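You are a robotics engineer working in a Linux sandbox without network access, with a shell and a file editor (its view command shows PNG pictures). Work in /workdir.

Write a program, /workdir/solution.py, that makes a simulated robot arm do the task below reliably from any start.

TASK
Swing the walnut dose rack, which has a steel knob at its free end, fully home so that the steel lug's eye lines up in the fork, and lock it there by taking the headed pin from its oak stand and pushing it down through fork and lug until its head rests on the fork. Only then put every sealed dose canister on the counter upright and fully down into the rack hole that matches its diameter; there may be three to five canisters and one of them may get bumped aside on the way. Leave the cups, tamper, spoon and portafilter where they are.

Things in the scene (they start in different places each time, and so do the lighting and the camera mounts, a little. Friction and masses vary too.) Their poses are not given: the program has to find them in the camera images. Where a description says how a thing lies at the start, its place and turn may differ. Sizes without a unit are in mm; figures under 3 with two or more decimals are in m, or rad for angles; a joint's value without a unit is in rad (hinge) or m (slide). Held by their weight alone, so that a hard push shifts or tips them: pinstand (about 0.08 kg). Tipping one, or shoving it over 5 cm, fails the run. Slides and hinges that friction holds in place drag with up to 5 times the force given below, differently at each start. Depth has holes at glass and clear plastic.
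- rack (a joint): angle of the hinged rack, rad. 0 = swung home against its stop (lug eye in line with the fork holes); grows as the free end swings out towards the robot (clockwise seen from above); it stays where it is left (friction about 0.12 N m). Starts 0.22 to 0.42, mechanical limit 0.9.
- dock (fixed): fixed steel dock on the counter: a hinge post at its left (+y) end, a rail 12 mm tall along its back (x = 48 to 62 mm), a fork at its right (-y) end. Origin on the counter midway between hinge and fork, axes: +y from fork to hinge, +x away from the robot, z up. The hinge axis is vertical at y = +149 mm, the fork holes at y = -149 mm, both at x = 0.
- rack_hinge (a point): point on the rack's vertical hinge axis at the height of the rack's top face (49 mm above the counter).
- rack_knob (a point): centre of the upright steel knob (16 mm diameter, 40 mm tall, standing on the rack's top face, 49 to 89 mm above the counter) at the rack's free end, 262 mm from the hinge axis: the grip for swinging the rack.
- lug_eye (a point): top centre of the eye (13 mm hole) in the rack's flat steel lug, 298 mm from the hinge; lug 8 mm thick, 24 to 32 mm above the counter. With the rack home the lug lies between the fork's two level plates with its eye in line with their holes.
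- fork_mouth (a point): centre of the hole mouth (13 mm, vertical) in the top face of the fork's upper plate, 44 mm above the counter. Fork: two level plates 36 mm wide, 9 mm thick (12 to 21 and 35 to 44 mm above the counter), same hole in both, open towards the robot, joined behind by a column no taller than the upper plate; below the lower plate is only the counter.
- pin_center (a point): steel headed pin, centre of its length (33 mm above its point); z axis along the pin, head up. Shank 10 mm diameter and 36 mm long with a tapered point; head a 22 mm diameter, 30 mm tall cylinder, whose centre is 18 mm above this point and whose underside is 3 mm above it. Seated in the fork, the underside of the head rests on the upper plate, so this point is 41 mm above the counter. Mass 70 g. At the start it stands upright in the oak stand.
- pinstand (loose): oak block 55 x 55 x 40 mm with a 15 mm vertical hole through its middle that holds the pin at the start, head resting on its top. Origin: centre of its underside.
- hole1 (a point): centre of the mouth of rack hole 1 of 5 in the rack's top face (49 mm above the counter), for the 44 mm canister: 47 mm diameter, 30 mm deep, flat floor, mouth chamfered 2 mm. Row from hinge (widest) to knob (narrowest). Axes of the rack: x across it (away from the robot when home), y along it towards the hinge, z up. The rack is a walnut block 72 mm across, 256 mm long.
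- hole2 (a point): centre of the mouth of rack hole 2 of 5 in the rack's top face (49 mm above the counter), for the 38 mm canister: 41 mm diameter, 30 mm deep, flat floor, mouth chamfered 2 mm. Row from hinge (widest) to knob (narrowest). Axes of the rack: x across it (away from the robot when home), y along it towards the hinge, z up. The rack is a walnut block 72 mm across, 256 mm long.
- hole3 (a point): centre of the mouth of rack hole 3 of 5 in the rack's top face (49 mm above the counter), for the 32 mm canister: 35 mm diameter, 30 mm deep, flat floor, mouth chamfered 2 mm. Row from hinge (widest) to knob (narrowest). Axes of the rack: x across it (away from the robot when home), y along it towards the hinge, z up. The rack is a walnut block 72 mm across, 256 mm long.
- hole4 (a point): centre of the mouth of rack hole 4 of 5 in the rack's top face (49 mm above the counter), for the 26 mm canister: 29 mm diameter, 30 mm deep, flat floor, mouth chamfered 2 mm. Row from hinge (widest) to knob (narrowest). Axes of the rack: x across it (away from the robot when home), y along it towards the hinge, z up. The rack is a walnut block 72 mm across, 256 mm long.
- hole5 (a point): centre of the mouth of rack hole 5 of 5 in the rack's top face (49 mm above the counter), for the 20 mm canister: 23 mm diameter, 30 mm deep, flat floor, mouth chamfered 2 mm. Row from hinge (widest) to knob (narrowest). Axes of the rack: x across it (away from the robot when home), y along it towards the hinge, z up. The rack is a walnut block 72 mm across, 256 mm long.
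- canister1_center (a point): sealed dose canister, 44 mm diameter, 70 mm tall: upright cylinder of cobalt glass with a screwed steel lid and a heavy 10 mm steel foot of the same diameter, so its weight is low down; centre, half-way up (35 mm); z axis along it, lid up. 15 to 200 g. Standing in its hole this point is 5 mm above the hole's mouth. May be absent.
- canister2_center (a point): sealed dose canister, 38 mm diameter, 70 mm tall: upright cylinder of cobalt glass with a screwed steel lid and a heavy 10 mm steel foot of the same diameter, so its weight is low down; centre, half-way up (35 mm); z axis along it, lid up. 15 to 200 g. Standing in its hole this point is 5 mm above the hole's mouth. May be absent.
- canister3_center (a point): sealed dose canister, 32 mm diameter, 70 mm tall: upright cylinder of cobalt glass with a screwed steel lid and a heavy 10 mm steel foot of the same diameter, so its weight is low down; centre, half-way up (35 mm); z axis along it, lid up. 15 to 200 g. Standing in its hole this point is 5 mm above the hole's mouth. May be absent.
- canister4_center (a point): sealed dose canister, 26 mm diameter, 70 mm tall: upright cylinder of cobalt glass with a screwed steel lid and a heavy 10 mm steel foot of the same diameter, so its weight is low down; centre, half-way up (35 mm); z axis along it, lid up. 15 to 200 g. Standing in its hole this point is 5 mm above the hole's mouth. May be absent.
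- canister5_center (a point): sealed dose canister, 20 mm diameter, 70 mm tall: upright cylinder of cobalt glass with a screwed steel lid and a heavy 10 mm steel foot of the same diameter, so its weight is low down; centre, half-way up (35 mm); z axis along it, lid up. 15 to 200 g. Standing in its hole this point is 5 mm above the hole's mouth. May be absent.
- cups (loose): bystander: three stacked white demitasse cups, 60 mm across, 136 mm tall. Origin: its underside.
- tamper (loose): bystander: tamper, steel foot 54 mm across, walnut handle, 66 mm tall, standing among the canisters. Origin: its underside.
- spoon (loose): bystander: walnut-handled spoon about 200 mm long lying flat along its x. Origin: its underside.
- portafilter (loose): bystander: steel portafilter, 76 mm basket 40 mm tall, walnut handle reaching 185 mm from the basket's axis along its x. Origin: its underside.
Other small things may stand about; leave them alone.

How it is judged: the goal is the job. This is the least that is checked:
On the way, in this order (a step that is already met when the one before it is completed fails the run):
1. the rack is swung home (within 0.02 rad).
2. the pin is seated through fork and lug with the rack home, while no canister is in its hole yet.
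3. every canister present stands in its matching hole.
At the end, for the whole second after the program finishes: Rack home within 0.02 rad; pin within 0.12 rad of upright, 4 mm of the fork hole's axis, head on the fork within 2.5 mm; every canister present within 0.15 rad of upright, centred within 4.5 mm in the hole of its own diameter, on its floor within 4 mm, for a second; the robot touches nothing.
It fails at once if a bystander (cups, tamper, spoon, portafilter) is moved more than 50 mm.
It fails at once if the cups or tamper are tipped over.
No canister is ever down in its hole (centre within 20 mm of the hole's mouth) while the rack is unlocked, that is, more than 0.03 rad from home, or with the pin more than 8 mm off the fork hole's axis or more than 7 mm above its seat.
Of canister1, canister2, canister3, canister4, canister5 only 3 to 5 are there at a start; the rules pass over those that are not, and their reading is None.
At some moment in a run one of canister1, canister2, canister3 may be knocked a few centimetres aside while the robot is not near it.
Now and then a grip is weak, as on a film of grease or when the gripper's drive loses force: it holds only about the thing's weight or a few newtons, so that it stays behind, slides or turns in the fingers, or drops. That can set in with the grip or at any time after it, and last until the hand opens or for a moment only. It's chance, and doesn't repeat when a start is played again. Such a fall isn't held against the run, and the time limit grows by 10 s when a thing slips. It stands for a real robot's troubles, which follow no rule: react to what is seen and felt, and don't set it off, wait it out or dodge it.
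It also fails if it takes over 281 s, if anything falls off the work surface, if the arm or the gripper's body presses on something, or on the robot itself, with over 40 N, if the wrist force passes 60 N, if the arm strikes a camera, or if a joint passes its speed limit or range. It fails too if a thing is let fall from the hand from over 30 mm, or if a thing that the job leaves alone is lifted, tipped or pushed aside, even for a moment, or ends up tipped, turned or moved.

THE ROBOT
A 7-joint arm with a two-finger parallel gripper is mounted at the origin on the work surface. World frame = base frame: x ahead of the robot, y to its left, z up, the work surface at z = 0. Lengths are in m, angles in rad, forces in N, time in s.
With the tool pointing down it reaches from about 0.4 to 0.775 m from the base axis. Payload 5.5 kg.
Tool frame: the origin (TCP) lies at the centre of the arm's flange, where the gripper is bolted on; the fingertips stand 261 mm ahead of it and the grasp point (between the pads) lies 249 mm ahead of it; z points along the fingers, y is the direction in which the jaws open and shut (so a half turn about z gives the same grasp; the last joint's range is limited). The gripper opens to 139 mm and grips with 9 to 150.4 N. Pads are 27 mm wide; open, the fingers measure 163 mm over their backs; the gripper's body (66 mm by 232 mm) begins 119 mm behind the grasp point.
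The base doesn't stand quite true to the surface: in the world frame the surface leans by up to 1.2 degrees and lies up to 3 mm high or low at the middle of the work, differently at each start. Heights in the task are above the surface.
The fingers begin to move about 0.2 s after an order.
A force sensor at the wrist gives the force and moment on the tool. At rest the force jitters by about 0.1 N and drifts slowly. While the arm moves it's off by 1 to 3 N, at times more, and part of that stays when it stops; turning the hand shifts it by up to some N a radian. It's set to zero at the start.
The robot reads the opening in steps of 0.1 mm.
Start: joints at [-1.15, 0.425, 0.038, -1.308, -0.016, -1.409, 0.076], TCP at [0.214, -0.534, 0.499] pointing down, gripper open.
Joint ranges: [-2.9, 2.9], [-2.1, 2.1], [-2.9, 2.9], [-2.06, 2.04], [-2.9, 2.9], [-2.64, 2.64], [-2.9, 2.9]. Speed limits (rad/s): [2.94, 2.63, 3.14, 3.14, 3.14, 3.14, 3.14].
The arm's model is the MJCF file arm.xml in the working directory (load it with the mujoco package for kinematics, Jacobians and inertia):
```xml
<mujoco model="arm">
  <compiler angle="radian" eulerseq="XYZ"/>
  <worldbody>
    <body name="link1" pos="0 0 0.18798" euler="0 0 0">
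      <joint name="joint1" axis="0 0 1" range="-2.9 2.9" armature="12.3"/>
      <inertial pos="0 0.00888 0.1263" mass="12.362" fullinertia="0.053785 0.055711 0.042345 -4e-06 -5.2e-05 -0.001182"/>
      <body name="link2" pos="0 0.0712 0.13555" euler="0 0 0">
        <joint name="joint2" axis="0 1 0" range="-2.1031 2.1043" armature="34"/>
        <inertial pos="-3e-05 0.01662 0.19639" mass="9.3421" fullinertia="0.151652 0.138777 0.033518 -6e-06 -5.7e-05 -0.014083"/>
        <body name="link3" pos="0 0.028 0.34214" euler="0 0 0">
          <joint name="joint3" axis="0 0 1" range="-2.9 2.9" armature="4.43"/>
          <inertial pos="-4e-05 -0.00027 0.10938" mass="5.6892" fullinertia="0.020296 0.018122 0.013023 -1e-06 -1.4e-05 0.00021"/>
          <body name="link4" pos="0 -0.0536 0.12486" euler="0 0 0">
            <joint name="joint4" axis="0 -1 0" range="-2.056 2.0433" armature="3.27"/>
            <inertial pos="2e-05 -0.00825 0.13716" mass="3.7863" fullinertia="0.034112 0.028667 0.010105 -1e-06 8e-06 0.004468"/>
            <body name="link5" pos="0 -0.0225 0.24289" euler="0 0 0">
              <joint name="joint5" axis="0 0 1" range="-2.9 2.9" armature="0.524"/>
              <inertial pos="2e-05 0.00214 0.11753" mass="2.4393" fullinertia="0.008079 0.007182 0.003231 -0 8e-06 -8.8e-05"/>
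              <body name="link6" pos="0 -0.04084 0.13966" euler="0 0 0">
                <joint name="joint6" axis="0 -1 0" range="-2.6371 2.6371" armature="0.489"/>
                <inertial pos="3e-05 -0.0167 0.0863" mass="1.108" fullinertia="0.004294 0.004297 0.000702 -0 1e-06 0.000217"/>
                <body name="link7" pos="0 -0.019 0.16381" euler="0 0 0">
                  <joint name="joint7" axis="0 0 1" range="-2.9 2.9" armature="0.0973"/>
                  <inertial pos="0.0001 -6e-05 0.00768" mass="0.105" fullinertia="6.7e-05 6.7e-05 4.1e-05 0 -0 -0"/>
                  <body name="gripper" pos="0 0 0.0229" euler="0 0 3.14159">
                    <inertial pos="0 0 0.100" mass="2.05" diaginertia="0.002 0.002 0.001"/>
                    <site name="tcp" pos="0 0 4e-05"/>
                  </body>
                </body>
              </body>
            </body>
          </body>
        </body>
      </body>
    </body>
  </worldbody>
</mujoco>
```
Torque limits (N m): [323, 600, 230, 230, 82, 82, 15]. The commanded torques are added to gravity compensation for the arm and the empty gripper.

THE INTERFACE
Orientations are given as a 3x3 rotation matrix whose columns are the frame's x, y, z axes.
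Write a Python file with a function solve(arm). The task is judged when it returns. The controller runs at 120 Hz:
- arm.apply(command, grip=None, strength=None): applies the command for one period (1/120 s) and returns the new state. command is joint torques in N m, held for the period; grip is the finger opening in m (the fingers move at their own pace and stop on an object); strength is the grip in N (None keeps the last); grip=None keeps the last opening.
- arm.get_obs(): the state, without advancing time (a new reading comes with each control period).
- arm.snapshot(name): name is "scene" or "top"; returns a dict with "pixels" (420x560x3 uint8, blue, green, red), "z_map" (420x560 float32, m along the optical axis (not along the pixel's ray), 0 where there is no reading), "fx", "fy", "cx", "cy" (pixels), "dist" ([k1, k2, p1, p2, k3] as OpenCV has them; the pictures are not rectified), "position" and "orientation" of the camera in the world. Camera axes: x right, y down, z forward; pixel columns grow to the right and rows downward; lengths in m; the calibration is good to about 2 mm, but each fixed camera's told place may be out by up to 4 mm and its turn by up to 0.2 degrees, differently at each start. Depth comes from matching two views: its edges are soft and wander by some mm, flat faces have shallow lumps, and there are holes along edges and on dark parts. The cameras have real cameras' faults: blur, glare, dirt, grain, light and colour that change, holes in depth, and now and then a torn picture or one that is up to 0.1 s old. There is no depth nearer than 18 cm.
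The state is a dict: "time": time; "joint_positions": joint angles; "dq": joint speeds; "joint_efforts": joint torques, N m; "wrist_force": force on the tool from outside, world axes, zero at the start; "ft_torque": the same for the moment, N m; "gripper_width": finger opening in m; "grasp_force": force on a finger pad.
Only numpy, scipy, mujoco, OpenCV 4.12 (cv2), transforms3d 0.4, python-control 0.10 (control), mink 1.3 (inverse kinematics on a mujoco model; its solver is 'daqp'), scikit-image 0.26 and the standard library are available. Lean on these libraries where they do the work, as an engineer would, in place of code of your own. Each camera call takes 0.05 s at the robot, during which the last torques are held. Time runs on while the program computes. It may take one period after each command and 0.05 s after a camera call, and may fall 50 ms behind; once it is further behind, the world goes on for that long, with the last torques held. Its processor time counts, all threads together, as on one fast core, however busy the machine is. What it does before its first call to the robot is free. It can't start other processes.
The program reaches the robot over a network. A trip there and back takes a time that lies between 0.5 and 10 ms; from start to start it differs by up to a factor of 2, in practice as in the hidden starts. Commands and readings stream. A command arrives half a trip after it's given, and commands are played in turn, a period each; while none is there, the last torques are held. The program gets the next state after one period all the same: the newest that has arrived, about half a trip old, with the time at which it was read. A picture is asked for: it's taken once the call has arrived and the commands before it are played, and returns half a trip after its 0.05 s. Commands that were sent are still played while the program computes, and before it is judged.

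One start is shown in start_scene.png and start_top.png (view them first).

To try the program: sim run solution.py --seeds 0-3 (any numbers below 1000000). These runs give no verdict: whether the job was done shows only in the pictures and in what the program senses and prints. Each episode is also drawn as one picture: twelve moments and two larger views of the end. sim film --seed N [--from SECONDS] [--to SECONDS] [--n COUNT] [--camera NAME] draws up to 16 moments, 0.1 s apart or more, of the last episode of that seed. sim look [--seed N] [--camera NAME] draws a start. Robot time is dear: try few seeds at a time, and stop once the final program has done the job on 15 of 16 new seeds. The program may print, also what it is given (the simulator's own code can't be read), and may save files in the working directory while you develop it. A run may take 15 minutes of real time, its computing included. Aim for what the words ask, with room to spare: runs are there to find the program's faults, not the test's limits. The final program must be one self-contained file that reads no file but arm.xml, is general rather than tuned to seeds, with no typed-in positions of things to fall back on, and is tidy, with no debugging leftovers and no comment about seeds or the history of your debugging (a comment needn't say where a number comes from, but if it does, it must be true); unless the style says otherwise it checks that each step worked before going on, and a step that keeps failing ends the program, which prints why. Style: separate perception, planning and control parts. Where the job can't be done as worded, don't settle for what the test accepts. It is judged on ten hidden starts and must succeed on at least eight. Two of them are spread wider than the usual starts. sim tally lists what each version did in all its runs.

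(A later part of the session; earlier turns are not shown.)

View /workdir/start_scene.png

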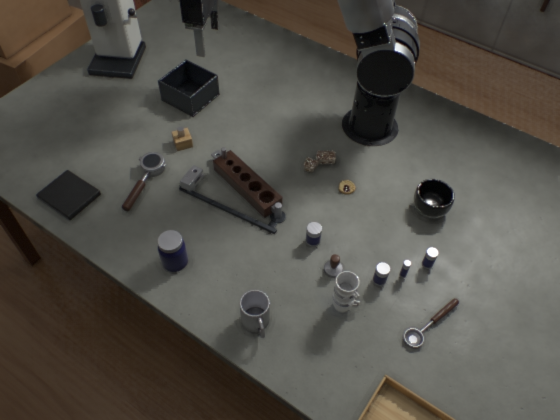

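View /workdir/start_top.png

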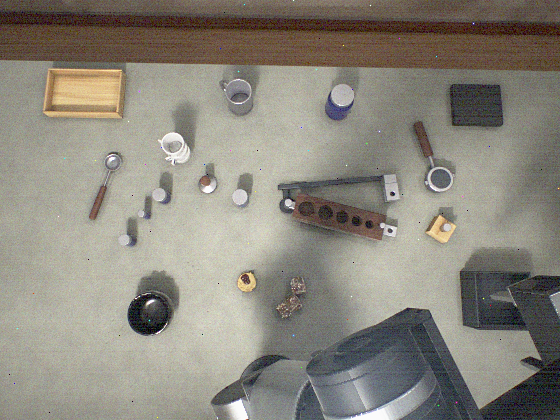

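```bash
cd /workdir; python - <<'E'
import re
p='src/a_head.py';s=open(p).read()
s=s.replace("[0.0515, 0.1055, 0.1535, 0.1955, 0.2315]","[0.0535, 0.1075, 0.1555, 0.1975, 0.2335]").replace("RACK_ARM = 0.018","RACK_ARM = 0.020").replace("0.022, 0.064","0.020, 0.061").replace("(-0.018, 0.058)","(-0.017, 0.057)")
s=s.replace("TAMPER_FOOT = 0.054\n","")
s+='''@dataclass
class Survey:
    """What one look at the counter shows."""
    canisters: list       # standing on the counter
    pin: Upright | None   # standing in the oak stand
    filled: list          # for each hole, whether something stands in it
    pinned: bool          # whether something stands in the fork
    clutter: np.ndarray   # height map of everything but `canisters` and `pin`
    views: list


'''
open(p,'w').write(s)
p='src/b_perc.py';s=open(p).read()
s=s.replace('''def fit_cylinder(view, xy, top):
    """Fit an upright cylinder to the depth picture. Returns it and the typical misfit."""''','''def fit_cylinder(view, xy, top, base=0.0):
    """Fit an upright cylinder to the depth picture above `base`. Returns it and the misfit."""''')
s=s.replace("view.crossings(window, top), view.height[window]\n","view.crossings(window, top, base), np.maximum(view.height[window] - base, 0)\n")
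s=s.replace("return top * np.maximum.acc","return (top - base) * np.maximum.acc").replace("model(x) > 0.25 * top","model(x) > 0.25 * (top - base)")
s=s.replace('''def crossings(self, window, top):
        """Where a window's rays cross 14 evenly spaced levels, from `top` down to the counter."""''','''def crossings(self, window, top, base=0.0):
        """Where a window's rays cross 14 evenly spaced levels, from `top` down to `base`."""''').replace("np.linspace(top, top / 14, 14)","np.linspace(top, base, 14, endpoint=False)")
s=s.replace("threshold_abs=0.048","threshold_abs=0.038")
s+='''

def is_tamper(views, thing):
    skirt = views[0].sample(views[0].height, at_height(thing.xy + 0.021 * ring(24), 0.012))
    wide_foot = thing.diameter < 0.033 and np.percentile(skirt, 25) > 0.0065
    return brownness(views, thing) + 0.12 * wide_foot > 0.08


def as_pin(views, xy):
    """The pin's head, if what stands at xy is the pin in its stand."""
    view = views[0]
    head, misfit = fit_cylinder(view, xy, STAND_TOP + HEAD_HEIGHT, STAND_TOP)
    shoulder, beyond = (view.sample(view.height, at_height(head.xy + radius * ring(32), STAND_TOP))
                        for radius in (0.020, 0.052))
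    if (misfit < 0.006 and abs(head.diameter - HEAD_DIAMETER) < 0.008 and np.median(beyond) < 0.015
            and np.mean(np.abs(shoulder - STAND_TOP) < 0.012) > 0.7):
        return sharpen(views, head, np.array([HEAD_DIAMETER]))
    return None


def as_canister(views, xy):
    """The canister, if what stands at xy is one."""
    thing, misfit = fit_cylinder(views[0], xy, CANISTER_HEIGHT)
    if misfit > 0.012 or not 0.014 < thing.diameter < 0.051:
        return None
    thing = sharpen(views, thing, DIAMETERS)
    return None if is_tamper(views, thing) else thing


def paint(heights, thing):
    near = tuple(slice(max(i - 20, 0), i + 21) for i in cell_of(thing.xy))
    inside = np.linalg.norm(GRID[near] - thing.xy, axis=-1) < thing.diameter / 2
    heights[near] = np.maximum(heights[near], thing.top * inside)


def height_map(view, leave_out):
    """Height of whatever stands on each cell of GRID, without the given Uprights."""
    keep = cv2.blur(view.height, (3, 3)) > 0.006
    for thing in leave_out:
        window, mask = view.silhouette(thing, 0.008)
        keep[window] &= ~mask
    points = view.points[keep]
    heights = np.zeros(GRID.shape[:2], np.float32)
    np.maximum.at(heights, cell_of(points[:, :2]), points[:, 2])
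    return cv2.morphologyEx(heights, cv2.MORPH_CLOSE, np.ones((3, 3), np.uint8))


def stands_at(view, xy, top):
    """Whether something at least 20 mm wide reaches up to about `top` at xy."""
    return view.sample(view.height, at_height(xy + 0.004 * ring(8), top)).mean() > top - 0.02


def survey(views, rack):
    """Find the loose parts and map the obstacles. `views` are from the top and scene cameras."""
    canisters, pin = [], None
    for xy in find_peaks(views[0], rack):
        if any(np.linalg.norm(xy - c.xy) < c.diameter / 2 + 0.004 for c in canisters):
            continue
        if head := as_pin(views, xy):
            pin = head
        elif canister := as_canister(views, xy):
            canisters.append(canister)

    seated = [Upright(rack.point(arm), diameter, HOLE_FLOOR + CANISTER_HEIGHT)
              for arm, diameter in zip(HOLE_ARMS, DIAMETERS)]
    seated.append(Upright(rack.fork, HEAD_DIAMETER, FORK_TOP + HEAD_HEIGHT))
    present = [stands_at(views[0], thing.xy, thing.top) for thing in seated]

    clutter = height_map(views[0], canisters)
    clutter[on_fixture(rack, GRID, 0.008)] = 0
    clutter[on_fixture(rack, GRID, 0.002)] = RACK_TOP
    paint(clutter, Upright(rack.point(KNOB_ARM), KNOB_DIAMETER, KNOB_TOP))
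    paint(clutter, Upright(rack.hinge, POST_DIAMETER, POST_TOP))
    for thing, there in zip(seated, present):
        if there:
            paint(clutter, thing)
    if pin:
        clutter[np.linalg.norm(GRID - pin.xy, axis=-1) < STAND_WIDTH / np.sqrt(2)] = STAND_TOP
    return Survey(canisters, pin, present[:-1], present[-1], clutter, views)


def has_moved(before, now, thing):
    """Whether a camera now sees past the place where it saw the thing before."""
    window, mask = before.silhouette(thing, -0.002)
    was, seen = before.height[window], now.height[window]
    mask &= (was > thing.top / 2) & (seen < thing.top + 0.02)
    return mask.sum() > 10 and np.mean((seen < was - 0.022)[mask]) > 0.15


'''
open(p,'w').write(s)
E
cat > src/c_plan.py <<'E'
# ---------------------------------------------------------------------------------------------
# Planning
# ---------------------------------------------------------------------------------------------

TRAVEL_HEIGHT = 0.19   # of the grasp point: the fingertips pass over the stack of cups
GRIP_DEPTH = 0.017     # of the grasp point below the top of what is held
JAW_GAP = 0.008        # between each open finger and the thing to be picked


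def hand_pose(xy, z, yaw, tilt=0.0):
    return np.array([*xy, z, yaw, tilt])


def hand_rotation(pose):
    return Rotation.from_euler("ZXY", [pose[3] - np.pi / 2, 0, np.pi + pose[4]]).as_matrix()


def obstacles(scene, without):
    """Height map of everything but one of the loose parts."""
    heights = scene.clutter.copy()
    for thing in [*scene.canisters, scene.pin]:
        if thing is not None and thing is not without:
            paint(heights, thing)
    return heights


def finger_clearance(heights, thing, yaws):
    """For each yaw, the distance from the open hand, lowered around a thing, to any obstacle."""
    grasp = thing.top - GRIP_DEPTH
    clearance = np.full(len(yaws), 0.04)
    fingers = (PAD_WIDTH / 2, thing.diameter / 2 + JAW_GAP + FINGER_THICKNESS)
    for half_size, lowest in ((fingers, grasp - TIP_LENGTH), (np.divide(BODY_SIZE, 2), grasp + BODY_SETBACK)):
        points = GRID[heights > max(lowest - 0.018, 0.03) + 0.012 * (lowest < 0.06) * (thing.top > 0.0)] - thing.xy
        points = points[np.linalg.norm(points, axis=1) < np.hypot(*half_size) + 0.04]
        if len(points):
            local = np.abs([points @ heading(yaws + np.pi / 2), points @ heading(yaws)])
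            outside = local - np.reshape(half_size, (2, 1, 1))
            distance = np.linalg.norm(np.maximum(outside, 0), axis=0) + np.minimum(outside.max(0), 0)
            clearance = np.minimum(clearance, distance.min(0))
    return clearance


def plan_grasp(heights, thing, camera):
    """Yaws at which to squeeze a thing in turn, and their clearance.

    Two squeezes at right angles centre it in the hand in both directions. Where there is no room
    for that there is only one. The first leaves the thing in view of the camera.
    """
    yaws = np.linspace(0, np.pi, 36, endpoint=False)
    single = finger_clearance(heights, thing, yaws)
    double = np.minimum(single, np.roll(single, 18))
    sight = camera[:2] - thing.xy
    broadside = 1 - np.abs(sight @ heading(yaws)) / np.linalg.norm(sight)
    if double.max() > 0.007:
        best = np.argmax(double + 0.004 * broadside)
        return [yaws[best], yaws[best] + np.pi / 2], double[best]
    best = np.argmax(single)
    return [yaws[best]], single[best]


def grown(heights, radius, cell):
    size = 2 * int(np.ceil(radius / cell)) + 1
    return cv2.dilate(heights, cv2.getStructuringElement(cv2.MORPH_ELLIPSE, (size, size)))


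def plan_carry(heights, start, goal, diameter, hang):
    """Path (x, y, z) of the grasp point for a load that hangs `hang` below it.

    The path goes around things rather than over them and stays low, so that a load that slips
    has little way to fall and nothing to fall on.
    """
    coarse = ndimage.maximum_filter(heights, 2)[::2, ::2].copy()
    below = grown(heights, diameter / 2 + 0.006, CELL)[::2, ::2]
    finger_reach = np.hypot(diameter / 2 + FINGER_THICKNESS, PAD_WIDTH / 2)
    floor = np.maximum.reduce([
        below + hang + np.where(below > 0, 0.018, 0.010),
        grown(coarse, finger_reach + 0.004, 2 * CELL) + TIP_LENGTH + 0.015,
        grown(coarse, np.hypot(*BODY_SIZE) / 2, 2 * CELL) - BODY_SETBACK + 0.025])
    radius = np.linalg.norm(GRID[::2, ::2], axis=-1)
    excess = floor - floor.min()
    cost = (1 + 60 * excess + 150 * ndimage.gaussian_filter(excess, 3) + 4 * (below > 0)
            + 50 * ((radius < REACH[0]) | (radius > REACH[1])))
    cells, _ = route_through_array(cost, *(tuple(np.array(cell_of(p)) // 2) for p in (start, goal)))

    track = np.r_[[start], GRID[::2, ::2][tuple(np.transpose(cells))][1:-1], [goal]]
    track = np.pad(track, ((20, 20), (0, 0)), "reflect", reflect_type="odd")
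    track = ndimage.gaussian_filter1d(track, 4, axis=0)[20:-20]
    z = ndimage.maximum_filter1d(floor[tuple(i // 2 for i in cell_of(track))], 7)
    along = np.r_[0, np.cumsum(np.linalg.norm(np.diff(track, axis=0), axis=1))]
    z = np.max(z - 1.5 * np.abs(along[:, None] - along), axis=1)
    return np.c_[track, ndimage.gaussian_filter1d(z, 2)]


def search_pattern():
    """Offsets at which to try a hole: its expected place, then two rings around it."""
    return np.r_[[[0, 0]], 0.003 * ring(6), 0.006 * ring(10)]


E
cat > src/d_ctl.py <<'E'
# ---------------------------------------------------------------------------------------------
# Control
# ---------------------------------------------------------------------------------------------

STIFFNESS, DAMPING, INTEGRAL_RATE = 784.0, 42.0, 6.0   # per unit of inertia
JOINT_FRICTION = np.array([4.5, 11.0, 2.9, 3.0, 0.95, 1.45, 0.25])   # N m, measured on the arm
LIGHT_GRIP, FIRM_GRIP = 12.0, 45.0


class Kinematics:
    """The arm's model: from hand poses to joint angles and back, and its inertia."""

    def __init__(self):
        self.model = mujoco.MjModel.from_xml_path("arm.xml")
        self.data = mujoco.MjData(self.model)
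        self.frame = Frame(np.eye(3), np.zeros(3))
        self.configuration = mink.Configuration(self.model)
        self.hand = mink.FrameTask("tcp", "site", position_cost=1.0, orientation_cost=0.4)
        self.elbow = mink.PostureTask(self.model, cost=[0, 0, 0.01, 0, 0, 0, 0], gain=0.01)
        self.elbow.set_target(np.zeros(7))
        self.limits = [mink.ConfigurationLimit(self.model, min_distance_from_limits=0.015)]

    def towards(self, joints, pose):
        """One step of inverse kinematics."""
        rotation = self.frame.rotation @ hand_rotation(pose)
        flange = self.frame.rotation @ pose[:3] + self.frame.origin - GRASP_OFFSET * rotation[:, 2]
        self.hand.set_target(mink.SE3.from_rotation_and_translation(mink.SO3.from_matrix(rotation), flange))
        self.configuration.update(joints)
        return joints + mink.solve_ik(self.configuration, [self.hand, self.elbow], 1.0, "daqp",
                                      damping=1e-6, limits=self.limits)

    def pose(self, joints):
        """Pose of a hand that points down."""
        self.data.qpos[:] = joints
        mujoco.mj_kinematics(self.model, self.data)
        rotation = self.data.site_xmat[0].reshape(3, 3)
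        point = self.data.site_xpos[0] + GRASP_OFFSET * rotation[:, 2] - self.frame.origin
        jaws = self.frame.rotation.T @ rotation[:, 1]
        return np.r_[self.frame.rotation.T @ point, np.arctan2(jaws[1], jaws[0]), 0.0]

    def torque(self, joints, speeds, accelerations):
        """Inverse dynamics without gravity, which the robot compensates itself."""
        self.data.qpos[:], self.data.qvel[:], self.data.qacc[:] = joints, speeds, accelerations
        self.model.opt.gravity[:] = 0
        mujoco.mj_inverse(self.model, self.data)
        return self.data.qfrc_inverse.copy()


class Robot:
    """Joint servo, and the free and force-guided motions built on it."""

    def __init__(self, arm):
        self.arm = arm
        self.kinematics = Kinematics()
        self.state = arm.get_obs()
        self.joints = np.array(self.state["joint_positions"])
        self.speeds, self.accelerations, self.integral = np.zeros((3, 7))
        self.target = self.kinematics.pose(self.joints)
        self.opening, self.strength = self.width, LIGHT_GRIP
        self.reading, self.bias = np.zeros((2, 3))

    @property
    def time(self):
        return self.state["time"]

    @property
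    def width(self):
        return self.state["gripper_width"]

    @property
    def force(self):
        return self.kinematics.frame.rotation.T @ (self.reading - self.bias)

    @property
    def position(self):
        return self.kinematics.pose(self.state["joint_positions"])[:3]

    def set_frame(self, frame):
        """Change the frame that poses refer to, without moving."""
        self.kinematics.frame = frame
        self.target[:3] = self.kinematics.pose(self.joints)[:3]

    def step(self, pose):
        """Track a hand pose for one period."""
        self.target = np.array(pose)
        change = np.clip(self.kinematics.towards(self.joints, self.target) - self.joints,
                         -2.2 * PERIOD, 2.2 * PERIOD)
        self.accelerations += 0.5 * (np.clip((change / PERIOD - self.speeds) / PERIOD, -8, 8)
                                     - self.accelerations)
        self.speeds = change / PERIOD
        error = self.joints - self.state["joint_positions"]
        self.joints = self.joints + change
        self.integral = np.clip(self.integral + INTEGRAL_RATE * PERIOD * error, -0.003, 0.003)
        wanted = (self.accelerations + STIFFNESS * (error + self.integral)
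                  + DAMPING * (self.speeds - self.state["dq"]))
        torque = (self.kinematics.torque(self.state["joint_positions"], self.speeds, wanted)
                  + 0.7 * JOINT_FRICTION * np.tanh((self.speeds + 6 * error) / 0.003))
        self.state = self.arm.apply(torque, self.opening, self.strength)
        self.reading = self.reading + 0.5 * (self.state["wrist_force"] - self.reading)

    def hold(self, seconds):
        for _ in range(round(seconds / PERIOD)):
            self.step(self.target)

    def rest(self):
        """Leave the arm to its joint friction, so that it stays put while the program is busy."""
        self.hold(0.15)
        self.integral[:] = 0
        self.state = self.arm.apply(np.zeros(7))

    def tare(self):
        self.hold(0.1)
        readings = []
        for _ in range(12):
            self.step(self.target)
            readings.append(self.state["wrist_force"])
        self.bias = np.mean(readings, 0)

    def nearest_yaw(self, xy, yaw, period=np.pi):
        """The equivalent yaw that turns the last joint least and keeps it well within its range."""
        swing = np.arctan2(xy[1], xy[0]) - np.arctan2(self.target[1], self.target[0])
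        turns = (yaw - self.target[3] + period / 2) % period - period / 2 + period * np.arange(-2, 3)
        wrist = self.joints[6] + swing - turns
        return self.target[3] + turns[np.argmin(np.abs(turns - swing) + 10 * np.maximum(np.abs(wrist) - 2.3, 0))]

    def run(self, path, seconds, stop=None):
        """Follow path(0..1) with a smooth start and end. False if stop() cut it short."""
        for u in np.linspace(0, 1, int(seconds / PERIOD) + 2)[1:]:
            self.step(path(u ** 3 * (10 - 15 * u + 6 * u ** 2)))
            if stop and stop():
                return False
        return True

    def follow(self, poses, speed, stop=None):
        """Move through the poses at a mean speed."""
        poses = np.vstack([self.target, poses])
        steps = np.diff(poses, axis=0)
        seconds = np.r_[0, np.cumsum(np.maximum.reduce([
            np.linalg.norm(steps[:, :3], axis=1) / speed, np.abs(steps[:, 3]) / 1.2, np.abs(steps[:, 4]) / 0.5]))]
        return self.run(lambda u: np.array([np.interp(u * seconds[-1], seconds, p) for p in poses.T]),
                        np.hypot(seconds[-1], 0.35), stop)

    def move_z(self, z, speed=0.15, stop=None):
        return self.follow(np.r_[self.target[:2], z, self.target[3:]], speed, stop)

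    def travel(self, pose):
        """Take the empty hand up, around the base above everything, and down to a pose."""
        pose = hand_pose(pose[:2], pose[2], self.nearest_yaw(pose, pose[3]))
        if self.target[2] < TRAVEL_HEIGHT - 0.001:
            self.move_z(TRAVEL_HEIGHT, 0.2)
        start, end = (np.r_[np.hypot(*p[:2]), np.arctan2(p[1], p[0]), max(p[2], TRAVEL_HEIGHT), p[3:]]
                      for p in (self.target, pose))

        def arc(u):
            radius, azimuth, *rest = start + u * (end - start)
            return np.r_[radius * heading(azimuth), rest]

        change = end - start
        seconds = np.abs([*change[:3] / [0.35, 0.8, 0.3], (change[3] - change[1]) / 1.0, change[4] / 0.5])
        self.run(arc, np.hypot(seconds.max(), 0.5))
        if pose[2] < TRAVEL_HEIGHT:
            self.move_z(pose[2], 0.18)

    def slide(self, offset, speed, limit):
        """Move straight at a steady speed. False if a force above `limit` stopped it."""
        start, distance, gone, pace = self.target, np.linalg.norm(offset), 0.0, 0.0
        while gone < distance:
            pace = min(pace + 0.3 * PERIOD, speed, np.sqrt(0.6 * (distance - gone)) + 0.001)
            gone = min(gone + pace * PERIOD, distance)
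            self.step(start + np.r_[np.multiply(offset, gone / distance), 0, 0])
            if np.linalg.norm(self.force) > limit:
                return False
        return True

    def press(self, lowest, push, speed=0.012, give=0.0):
        """Descend until pushing steadily with `push`, yielding sideways by `give` m/s per N.

        Returns whether something bore the push before the grasp point came down to `lowest`.
        """
        heights, deadline = [], self.time + 3 + 2 * (self.target[2] - lowest) / speed
        while self.target[2] > lowest and self.time < deadline:
            force = self.force
            side = np.linalg.norm(force[:2])
            sideways = give * force[:2] * np.clip(side - 0.8, 0, 6) / max(side, 0.8)
            down = np.clip(0.0006 * (push - force[2]), -0.01, speed) if force[2] > 1.5 else speed
            self.step(self.target + PERIOD * np.r_[sideways, -down, 0, 0])
            heights = heights + [self.position[2]] if force[2] > 0.7 * push else []
            if len(heights) > 24 and heights[-24] - heights[-1] < 0.0001:
                return True
        return False

    def open(self, width):
        self.opening = width
        deadline = self.time + 1.2
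        while abs(self.width - width) > 0.0015 and self.time < deadline:
            self.step(self.target)

    def release(self, gap=JAW_GAP):
        """Let go gently."""
        self.opening, self.strength = self.width, LIGHT_GRIP
        width = self.width + 2 * gap
        while self.opening < width:
            self.opening += 0.06 * PERIOD
            self.step(self.target)
        self.open(width)

    def squeeze(self, strength, give=0.0):
        """Close gently until the fingers stop, yielding along the jaws by `give` m/s per N."""
        self.opening, self.strength = self.width, LIGHT_GRIP
        jaws, widths, deadline = heading(self.target[3]), [], self.time + 4
        while self.time < deadline:
            self.opening = max(self.opening - 0.035 * PERIOD, 0.0)
            side = self.force[:2] @ jaws
            self.step(self.target + PERIOD * np.r_[give * np.clip(side, -6, 6) * jaws, 0, 0, 0])
            widths.append(self.width)
            if len(widths) > 45 and widths[-15] - widths[-1] < 0.00015 and (not give or abs(side) < 0.5):
                break
        self.opening, self.strength = 0.0, strength
        if strength > LIGHT_GRIP:
            self.hold(0.35)
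        return self.width


E
cat > src/e_job.py <<'E'
# ---------------------------------------------------------------------------------------------
# The job
# ---------------------------------------------------------------------------------------------

ATTEMPTS = 4
TIME_LIMIT = 281.0


class Job:
    def __init__(self, arm):
        self.arm = arm
        self.robot = Robot(arm)
        self.lookout = self.robot.target.copy()
        self.camera_frame = self.scene_shift = self.rack = None
        self.calibrated = False

    def say(self, message):
        print(f"{self.robot.time:6.1f} s  {message}")

    def shots(self, camera, count):
        self.robot.rest()
        return [self.arm.snapshot(camera) for _ in range(count)]

    def look(self):
        self.robot.travel(self.lookout)
        return survey([View(self.shots("top", 5), self.camera_frame),
                       View(self.shots("scene", 5), self.camera_frame, self.scene_shift)], self.rack)

    def find_rack(self):
        """Set up the counter frame, find the rack and line the scene camera up with the top one."""
        top_shots, scene_shots = self.shots("top", 7), self.shots("scene", 5)
        self.camera_frame = counter_frame(top_shots[:3])
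        top, scene = View(top_shots, self.camera_frame), View(scene_shots, self.camera_frame)
        self.rack = fit_rack(top, search_rack(top))
        self.rack.home = fit_home(top, self.rack)
        self.scene_shift = self.rack.point(0.15) - fit_rack(scene, self.rack).point(0.15)
        self.robot.set_frame(self.camera_frame)
        self.say(f"rack found, {self.rack.home - self.rack.angle:.2f} rad from home")

    def shift_frame(self, offset):
        """Take into account that things lie `offset` away from where the cameras put them."""
        frame = self.robot.kinematics.frame
        self.robot.set_frame(Frame(frame.rotation, frame.origin + frame.rotation @ offset))
        self.say(f"touch correction {np.round(1000 * offset, 1)} mm")

    def lower_to(self, z, what):
        self.robot.tare()
        if not self.robot.slide([0, 0, z - self.robot.target[2]], 0.035, 3.5):
            self.robot.move_z(self.robot.target[2] + 0.03)
            raise Failure(f"the fingers met something beside {what}")

    def feel_top(self, xy, top, yaw, margin):
        """Press the shut fingers on a thing. Returns how much higher than `top` it is."""
        robot = self.robot
        robot.opening = 0.0
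        pose = hand_pose(xy, top + TIP_LENGTH + margin, robot.nearest_yaw(xy, yaw))
        if np.linalg.norm(xy - robot.target[:2]) > 0.02:
            robot.travel(pose)
        else:
            robot.follow(pose, 0.1)
        robot.open(0.0)
        robot.tare()
        touched = robot.press(top + TIP_LENGTH - 0.012, 5.0, 0.015)
        excess = robot.position[2] - TIP_LENGTH - top
        robot.move_z(robot.target[2] + 0.012)
        return excess if touched else -np.inf

    def feel_side(self, post, yaw, depth, name):
        """Close the jaws on a fixed Upright. Returns its offset along them from where it was seen."""
        robot = self.robot
        robot.opening = post.diameter + 0.032
        pose = hand_pose(post.xy, post.top + TIP_LENGTH + 0.008, robot.nearest_yaw(post.xy, yaw))
        if np.linalg.norm(post.xy - robot.target[:2]) > 0.02:
            robot.travel(pose)
        else:
            robot.follow(pose, 0.1)
        robot.open(robot.opening)
        self.lower_to(post.top + TIP_LENGTH - depth, name)
        robot.tare()
        width = robot.squeeze(LIGHT_GRIP, give=0.002)
        offset = (robot.position[:2] - post.xy) @ heading(yaw)
        robot.release()
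        robot.move_z(pose[2])
        self.say(f"{name} w {width*1e3:.1f} off {offset*1e3:.2f}")
        if abs(width - post.diameter) > 0.003:
            raise Failure(f"{name} is not between the fingers")
        return offset

    def calibrate(self):
        """Correct the cameras' error of some millimetres by feeling the hinge post and the knob."""
        rack = self.rack
        knob = Upright(rack.point(KNOB_ARM), KNOB_DIAMETER, KNOB_TOP)
        rise = self.feel_top(knob.xy, knob.top, rack.angle, 0.015)
        if not np.isfinite(rise):
            raise Failure("the knob's top was not felt")
        self.shift_frame(np.r_[0, 0, rise])
        along = self.feel_side(knob, rack.angle, 0.02, "the knob")
        self.shift_frame(np.r_[along * heading(rack.angle), 0])
        post = Upright(rack.hinge, POST_DIAMETER, POST_TOP)
        across = self.feel_side(post, rack.angle + np.pi / 2, 0.009, "the hinge post")
        self.shift_frame(np.r_[across * heading(rack.angle + np.pi / 2), 0])

    def swing_home(self):
        robot, rack = self.robot, self.rack
        knob = rack.point(KNOB_ARM)
        robot.opening = KNOB_DIAMETER + 2 * JAW_GAP
        robot.travel(hand_pose(knob, KNOB_TOP + TIP_LENGTH + 0.008, rack.angle + np.pi / 2))
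        self.lower_to(KNOB_TOP - 0.014, "the knob")
        robot.tare()
        if abs(robot.squeeze(FIRM_GRIP) - KNOB_DIAMETER) > 0.003:
            robot.release()
            raise Failure("the knob is not between the fingers")

        angle, pace, skew = rack.angle, 0.0, robot.target[3] - rack.angle
        pushes, deadline = [], robot.time + 15
        while angle < rack.home + 0.04 and robot.time < deadline and (len(pushes) < 30):
            push = -robot.force[:2] @ heading(angle + np.pi / 2)
            cruise = np.clip(1.2 * (rack.home - 0.015 - angle), 0.008, 0.05)
            pace = min(pace + 0.15 * PERIOD, cruise if push < 4.5 else 0.0012 * (7.0 - push))
            angle += pace * PERIOD / KNOB_ARM
            robot.step(hand_pose(rack.point(KNOB_ARM, angle=angle), robot.target[2], angle + skew))
            pushes = pushes + [push] if push > 5.5 else []
        rack.angle = np.arctan2(*(robot.position[:2] - rack.hinge)[::-1])
        stopped = len(pushes) >= 30 and abs(robot.width - KNOB_DIAMETER) < 0.001
        self.say(f"swing {rack.angle-rack.home:.4f} {robot.force} {robot.width}")
        robot.release()
        robot.move_z(KNOB_TOP + TIP_LENGTH + 0.008)
        if not stopped or abs(rack.angle - rack.home) > 0.02:
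            raise Failure("the rack did not come up against its stop")
        rack.home = rack.angle

    def pick(self, scene, thing, name):
        """Centre a standing thing between the fingers and grip it. Returns its width."""
        robot = self.robot
        yaws, clearance = plan_grasp(obstacles(scene, thing), thing, scene.views[1].position)
        self.say(f"pick {name} {thing} {yaws} {clearance}")
        if clearance < 0.001:
            raise Failure(f"there is no room for the fingers beside {name}")
        above = thing.top + TIP_LENGTH + 0.006
        robot.opening = thing.diameter + 2 * JAW_GAP
        robot.travel(hand_pose(thing.xy, above + 0.03, yaws[0]))
        if has_moved(scene.views[1], View(self.shots("scene", 2), self.camera_frame, self.scene_shift), thing):
            raise Failure(f"{name} has moved")
        for yaw in yaws:
            last = yaw == yaws[-1]
            robot.follow(hand_pose(thing.xy, above, robot.nearest_yaw(thing.xy, yaw)), 0.1)
            self.lower_to(thing.top - GRIP_DEPTH, name)
            width = robot.squeeze(FIRM_GRIP if last else LIGHT_GRIP)
            self.say(f"w {width*1e3:.1f} {robot.force.round(2)}")
            if not last:
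                robot.release()
                robot.move_z(above)
        return width

    def carry(self, heights, goal, yaw, hang):
        robot = self.robot
        width = robot.width
        robot.rest()
        path = plan_carry(heights, robot.target[:2], goal, width, hang)
        yaws = np.linspace(robot.target[3], robot.nearest_yaw(goal, yaw), len(path))
        robot.tare()

        def trouble():
            return robot.width < width - 0.002 or np.linalg.norm(robot.force) > 10

        if not (robot.move_z(path[0, 2], 0.06, trouble)
                and robot.follow(np.c_[path, yaws, 0 * yaws], 0.11, trouble)):
            self.say(f"{robot.force} {robot.width}")
            robot.release()
            raise Failure("the load slipped")

    def insert(self, xy, mouth, seat):
        """Lower the load into a hole. `mouth` and `seat` are heights of the grasp point."""
        robot = self.robot
        for offset in search_pattern():
            robot.tare()
            robot.follow(np.r_[xy + offset, robot.target[2:]], 0.03)
            stopped = robot.press(seat + 0.004, 6.0, 0.02, give=0.002) or robot.press(seat - 0.003, 6.0, 0.01, give=0.002)
            self.say(f"insert {stopped} {(robot.position-np.r_[xy,seat])*1e3} {robot.force.round(1)}")
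            if not stopped or robot.position[2] < mouth - 0.008:
                break
            robot.move_z(robot.position[2] + 0.004)
        else:
            raise Failure("hole not found")
        seated = stopped and abs(robot.position[2] - seat) < 0.0015
        robot.release()
        robot.move_z(robot.target[2] + GRIP_DEPTH + TIP_LENGTH + 0.01)
        return seated

    def run(self):
        self.find_rack()
        self.calibrate()
        self.swing_home()
        scene = self.look()
        rack = self.rack
        across = rack.home + np.pi / 2
        self.pick(scene, scene.pin, "pin")
        hang = SHANK_LENGTH + HEAD_HEIGHT - GRIP_DEPTH
        self.carry(obstacles(scene, scene.pin), rack.fork, across, hang)
        self.insert(rack.fork, FORK_TOP + hang, FORK_TOP + hang - SHANK_LENGTH)
        for _ in range(8):
            scene = self.look()
            self.say(f"{scene.filled} {scene.pinned} {len(scene.canisters)}")
            if not scene.canisters:
                break
            thing = max(scene.canisters, key=lambda c: plan_grasp(obstacles(scene, c), c, scene.views[1].position)[1])
            try:
                width = self.pick(scene, thing, "can")
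                hole = np.argmin(np.abs(DIAMETERS - width))
                hang = CANISTER_HEIGHT - GRIP_DEPTH
                self.carry(obstacles(scene, thing), rack.point(HOLE_ARMS[hole]), across, hang)
                self.insert(rack.point(HOLE_ARMS[hole]), RACK_TOP + hang, HOLE_FLOOR + hang)
            except Failure as f:
                self.say(f)


def solve(arm):
    job = Job(arm)
    try:
        job.run()
    except Failure as failure:
        job.say(f"stopped: {failure}")
E
sed -i 's/points = GRID\[heights > max(lowest.*/points = GRID[heights > lowest - margin] - thing.xy/; s/    for half_size, lowest in ((fingers, grasp - TIP_LENGTH), (np.divide(BODY_SIZE, 2), grasp + BODY_SETBACK)):/    for half_size, lowest, margin in ((fingers, grasp - TIP_LENGTH, margin),\n                                      (np.divide(BODY_SIZE, 2), grasp + BODY_SETBACK, 0.02)):/' src/c_plan.py
python - <<'E'
p='/workdir/src/c_plan.py';s=open(p).read()
s=s.replace("    clearance = np.full(len(yaws), 0.04)\n","    clearance = np.full(len(yaws), 0.04)\n    pedestal = heights[cell_of(thing.xy)]\n")
s=s.replace("""    for half_size, lowest, margin in ((fingers, grasp - TIP_LENGTH, margin),
                                      (np.divide(BODY_SIZE, 2), grasp + BODY_SETBACK, 0.02)):
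        points = GRID[heights > lowest - margin] - thing.xy""","""    for half_size, lowest in ((fingers, grasp - TIP_LENGTH), (np.divide(BODY_SIZE, 2), grasp + BODY_SETBACK)):
        points = GRID[heights > max(lowest - 0.015, pedestal)] - thing.xy""")
s=s.replace("GRIP_DEPTH = 0.017 ","GRIP_DEPTH = 0.014 ")
open(p,'w').write(s)
E
cat > dev/wrap.py <<'E'

_solve = solve
def solve(arm):
    import pickle, traceback
    L=[];S=[];T=[]
    class A:
        def get_obs(s): return arm.get_obs()
        def snapshot(s,n):
            r=arm.snapshot(n);S.append((L[-1][0] if L else 0,n,r));return r
        def apply(s,*a):
            o=arm.apply(*a);return o
    st=Robot.step
    def step(self,pose):
        st(self,pose);o=self.state
        L.append(np.r_[o['time'],self.target,self.position,self.force,o['gripper_width'],o['grasp_force'],self.opening,o['wrist_force'],o['ft_torque'],o['joint_positions']])
    Robot.step=step
    try: _solve(A())
    except Exception: print(traceback.format_exc())
    i=int(S[0][2]['position'][0]*1e8)%100000
    print('LOG',i)
    for _,_,r in S: r['z_map']=np.asarray(r['z_map'])
    pickle.dump((np.array(L),S),open(f'/workdir/data/log{i}.pkl','wb'))
E
cat > dev/go.sh <<'E'
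#!/bin/bash
cd /workdir; cat src/*.py > solution.py; cat solution.py $2 dev/wrap.py > dev/logged.py
sim run dev/logged.py --seeds $1 > data/out.txt; cat data/out.txt >> data/all.txt; cat data/out.txt
awk '/^seed [0-9]+:/{s=$2+0} /LOG/{print "mv data/log"$2".pkl data/run"s".pkl"}' data/out.txt | sh
E
chmod +x dev/go.sh; df -h /workdir | tail -1
cat > dev/t3.py <<'E'
import pickle,time,glob
exec(''.join(open(f).read() for f in sorted(glob.glob('src/*.py'))))
np.set_printoptions(precision=3,suppress=True)
k=Kinematics();q=np.array([-1.15, 0.425, 0.038, -1.308, -0.016, -1.409, 0.076]);p=k.pose(q);print(p,k.towards(q,p)-q)
p[3]+=.01;print(k.towards(q,p)-q);t=time.time();[(k.towards(q,p),k.torque(q,q,q),k.pose(q)) for _ in range(100)];print((time.time()-t)*10,'ms')
ims=[]
for i in range(20):
    d=pickle.load(open(f'data/cap{i}.pkl','rb'))
    f=counter_frame(d['top'][:3]);top=View(d['top'][:5],f);sc=View(d['scene'][:5],f)
    r=fit_rack(top,search_rack(top));r.home=fit_home(top,r);rs=fit_rack(sc,r);sc=View(d['scene'][:5],f,r.point(.15)-rs.point(.15));t=time.process_time()
    s=survey([top,sc],r);t1=time.process_time()
    print(i,'%.4f'%(rs.angle-r.angle),s.pin and s.pin.xy,any(s.filled),s.pinned,[(round(c.diameter*1e3),len((g:=plan_grasp(obstacles(s,c),c,sc.position))[0]),round(g[1]*1e3)) for c in s.canisters+[s.pin] if c],'%.2f'%(t1-t))
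    im=cv2.applyColorMap(np.clip(obstacles(s,None)*2000,0,255).astype(np.uint8),cv2.COLORMAP_TURBO)
    for c in s.canisters:
        P=plan_carry(obstacles(s,c),c.xy,r.point(HOLE_ARMS[np.argmin(abs(DIAMETERS-c.diameter))]),c.diameter,.056)
        for p in P: im[cell_of(p[:2])]=(255,255,255) if p[2]<.07 else (0,255,255) if p[2]<.13 else (255,0,255)
    ims.append(im[30:330,60:600][::-1,::-1])
cv2.imwrite('data/g.png',np.vstack([np.hstack(ims[k:k+4]) for k in range(0,20,4)]))
E
OMP_NUM_THREADS=1 python dev/t3.py
```

View /workdir/data/g.png

```text
/dev/vda        252G  3.0G   79G   4% /
[ 0.214 -0.534  0.25  -2.76   0.   ] [ 0. -0. -0. -0.  0.  0. -0.]
[ 0.   -0.   -0.   -0.    0.    0.   -0.01]
0.1493668556213379 ms
0 0.0015 [ 0.487 -0.238] False False [(32, 2, 17), (38, 2, 18), (44, 2, 40), (26, 2, 40), (20, 2, 10), (22, 2, 40)] 0.80
1 0.0012 [ 0.444 -0.447] False False [(44, 2, 24), (38, 2, 10), (32, 2, 33), (20, 2, 40), (22, 2, 34)] 0.52
2 -0.0060 [ 0.56  -0.452] False False [(32, 2, 40), (44, 2, 28), (38, 2, 29), (26, 2, 40), (20, 2, 20), (22, 2, 39)] 0.81
3 -0.0044 [ 0.359 -0.282] False False [(44, 2, 26), (26, 2, 40), (32, 2, 40), (22, 1, 17)] 0.58
4 0.0025 [ 0.421 -0.448] False False [(44, 2, 32), (32, 2, 40), (38, 2, 15), (26, 2, 20), (20, 2, 24), (22, 2, 20)] 0.59
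5 -0.0055 [ 0.449 -0.264] False False [(38, 2, 32), (26, 2, 34), (20, 2, 40), (22, 2, 40)] 0.47
6 0.0037 [ 0.456 -0.399] False False [(38, 2, 40), (32, 2, 33), (20, 2, 34), (22, 2, 40)] 0.39
7 -0.0051 [ 0.549 -0.384] False False [(44, 2, 31), (38, 2, 25), (26, 2, 21), (20, 2, 40), (22, 2, 40)] 0.45
8 -0.0052 [ 0.385 -0.45 ] False False [(32, 2, 40), (38, 2, 29), (20, 2, 40), (22, 1, 40)] 0.49
9 0.0004 [ 0.478 -0.267] False False [(44, 2, 24), (38, 2, 40), (32, 2, 38), (26, 2, 31), (20, 2, 40), (22, 2, 40)] 0.62
10 0.0028 [ 0.452 -0.347] False False [(38, 2, 33), (26, 2, 40), (32, 2, 29), (20, 2, 40), (22, 2, 40)] 0.51
11 -0.0036 [ 0.45  -0.312] False False [(32, 2, 40), (44, 2, 23), (20, 2, 32), (22, 2, 40)] 0.39
12 -0.0027 [ 0.313 -0.306] False False [(44, 2, 37), (38, 2, 21), (32, 2, 38), (26, 2, 29), (20, 2, 15), (22, 1, -14)] 0.60
13 -0.0014 [ 0.426 -0.278] False False [(32, 2, 36), (38, 2, 38), (20, 2, 40), (22, 2, 40)] 0.56
14 -0.0074 [ 0.545 -0.296] False False [(44, 2, 19), (32, 2, 15), (20, 2, 22), (22, 2, 40)] 0.53
15 -0.0016 [ 0.337 -0.403] False False [(38, 2, 36), (26, 2, 40), (20, 1, 15), (22, 1, 3)] 0.68
16 0.0041 [ 0.383 -0.433] False False [(44, 2, 34), (32, 2, 40), (26, 2, 40), (22, 2, 8)] 0.75
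17 -0.0010 [ 0.449 -0.426] False False [(44, 2, 40), (32, 2, 40), (26, 2, 31), (20, 2, 40), (22, 2, 40)] 0.44
18 0.0001 [ 0.457 -0.314] False False [(44, 2, 40), (32, 2, 40), (26, 2, 25), (22, 2, 40)] 0.54
19 -0.0012 [ 0.529 -0.411] False False [(38, 2, 26), (44, 2, 28), (32, 2, 40), (26, 2, 35), (20, 2, 21), (22, 2, 40)] 0.80
```

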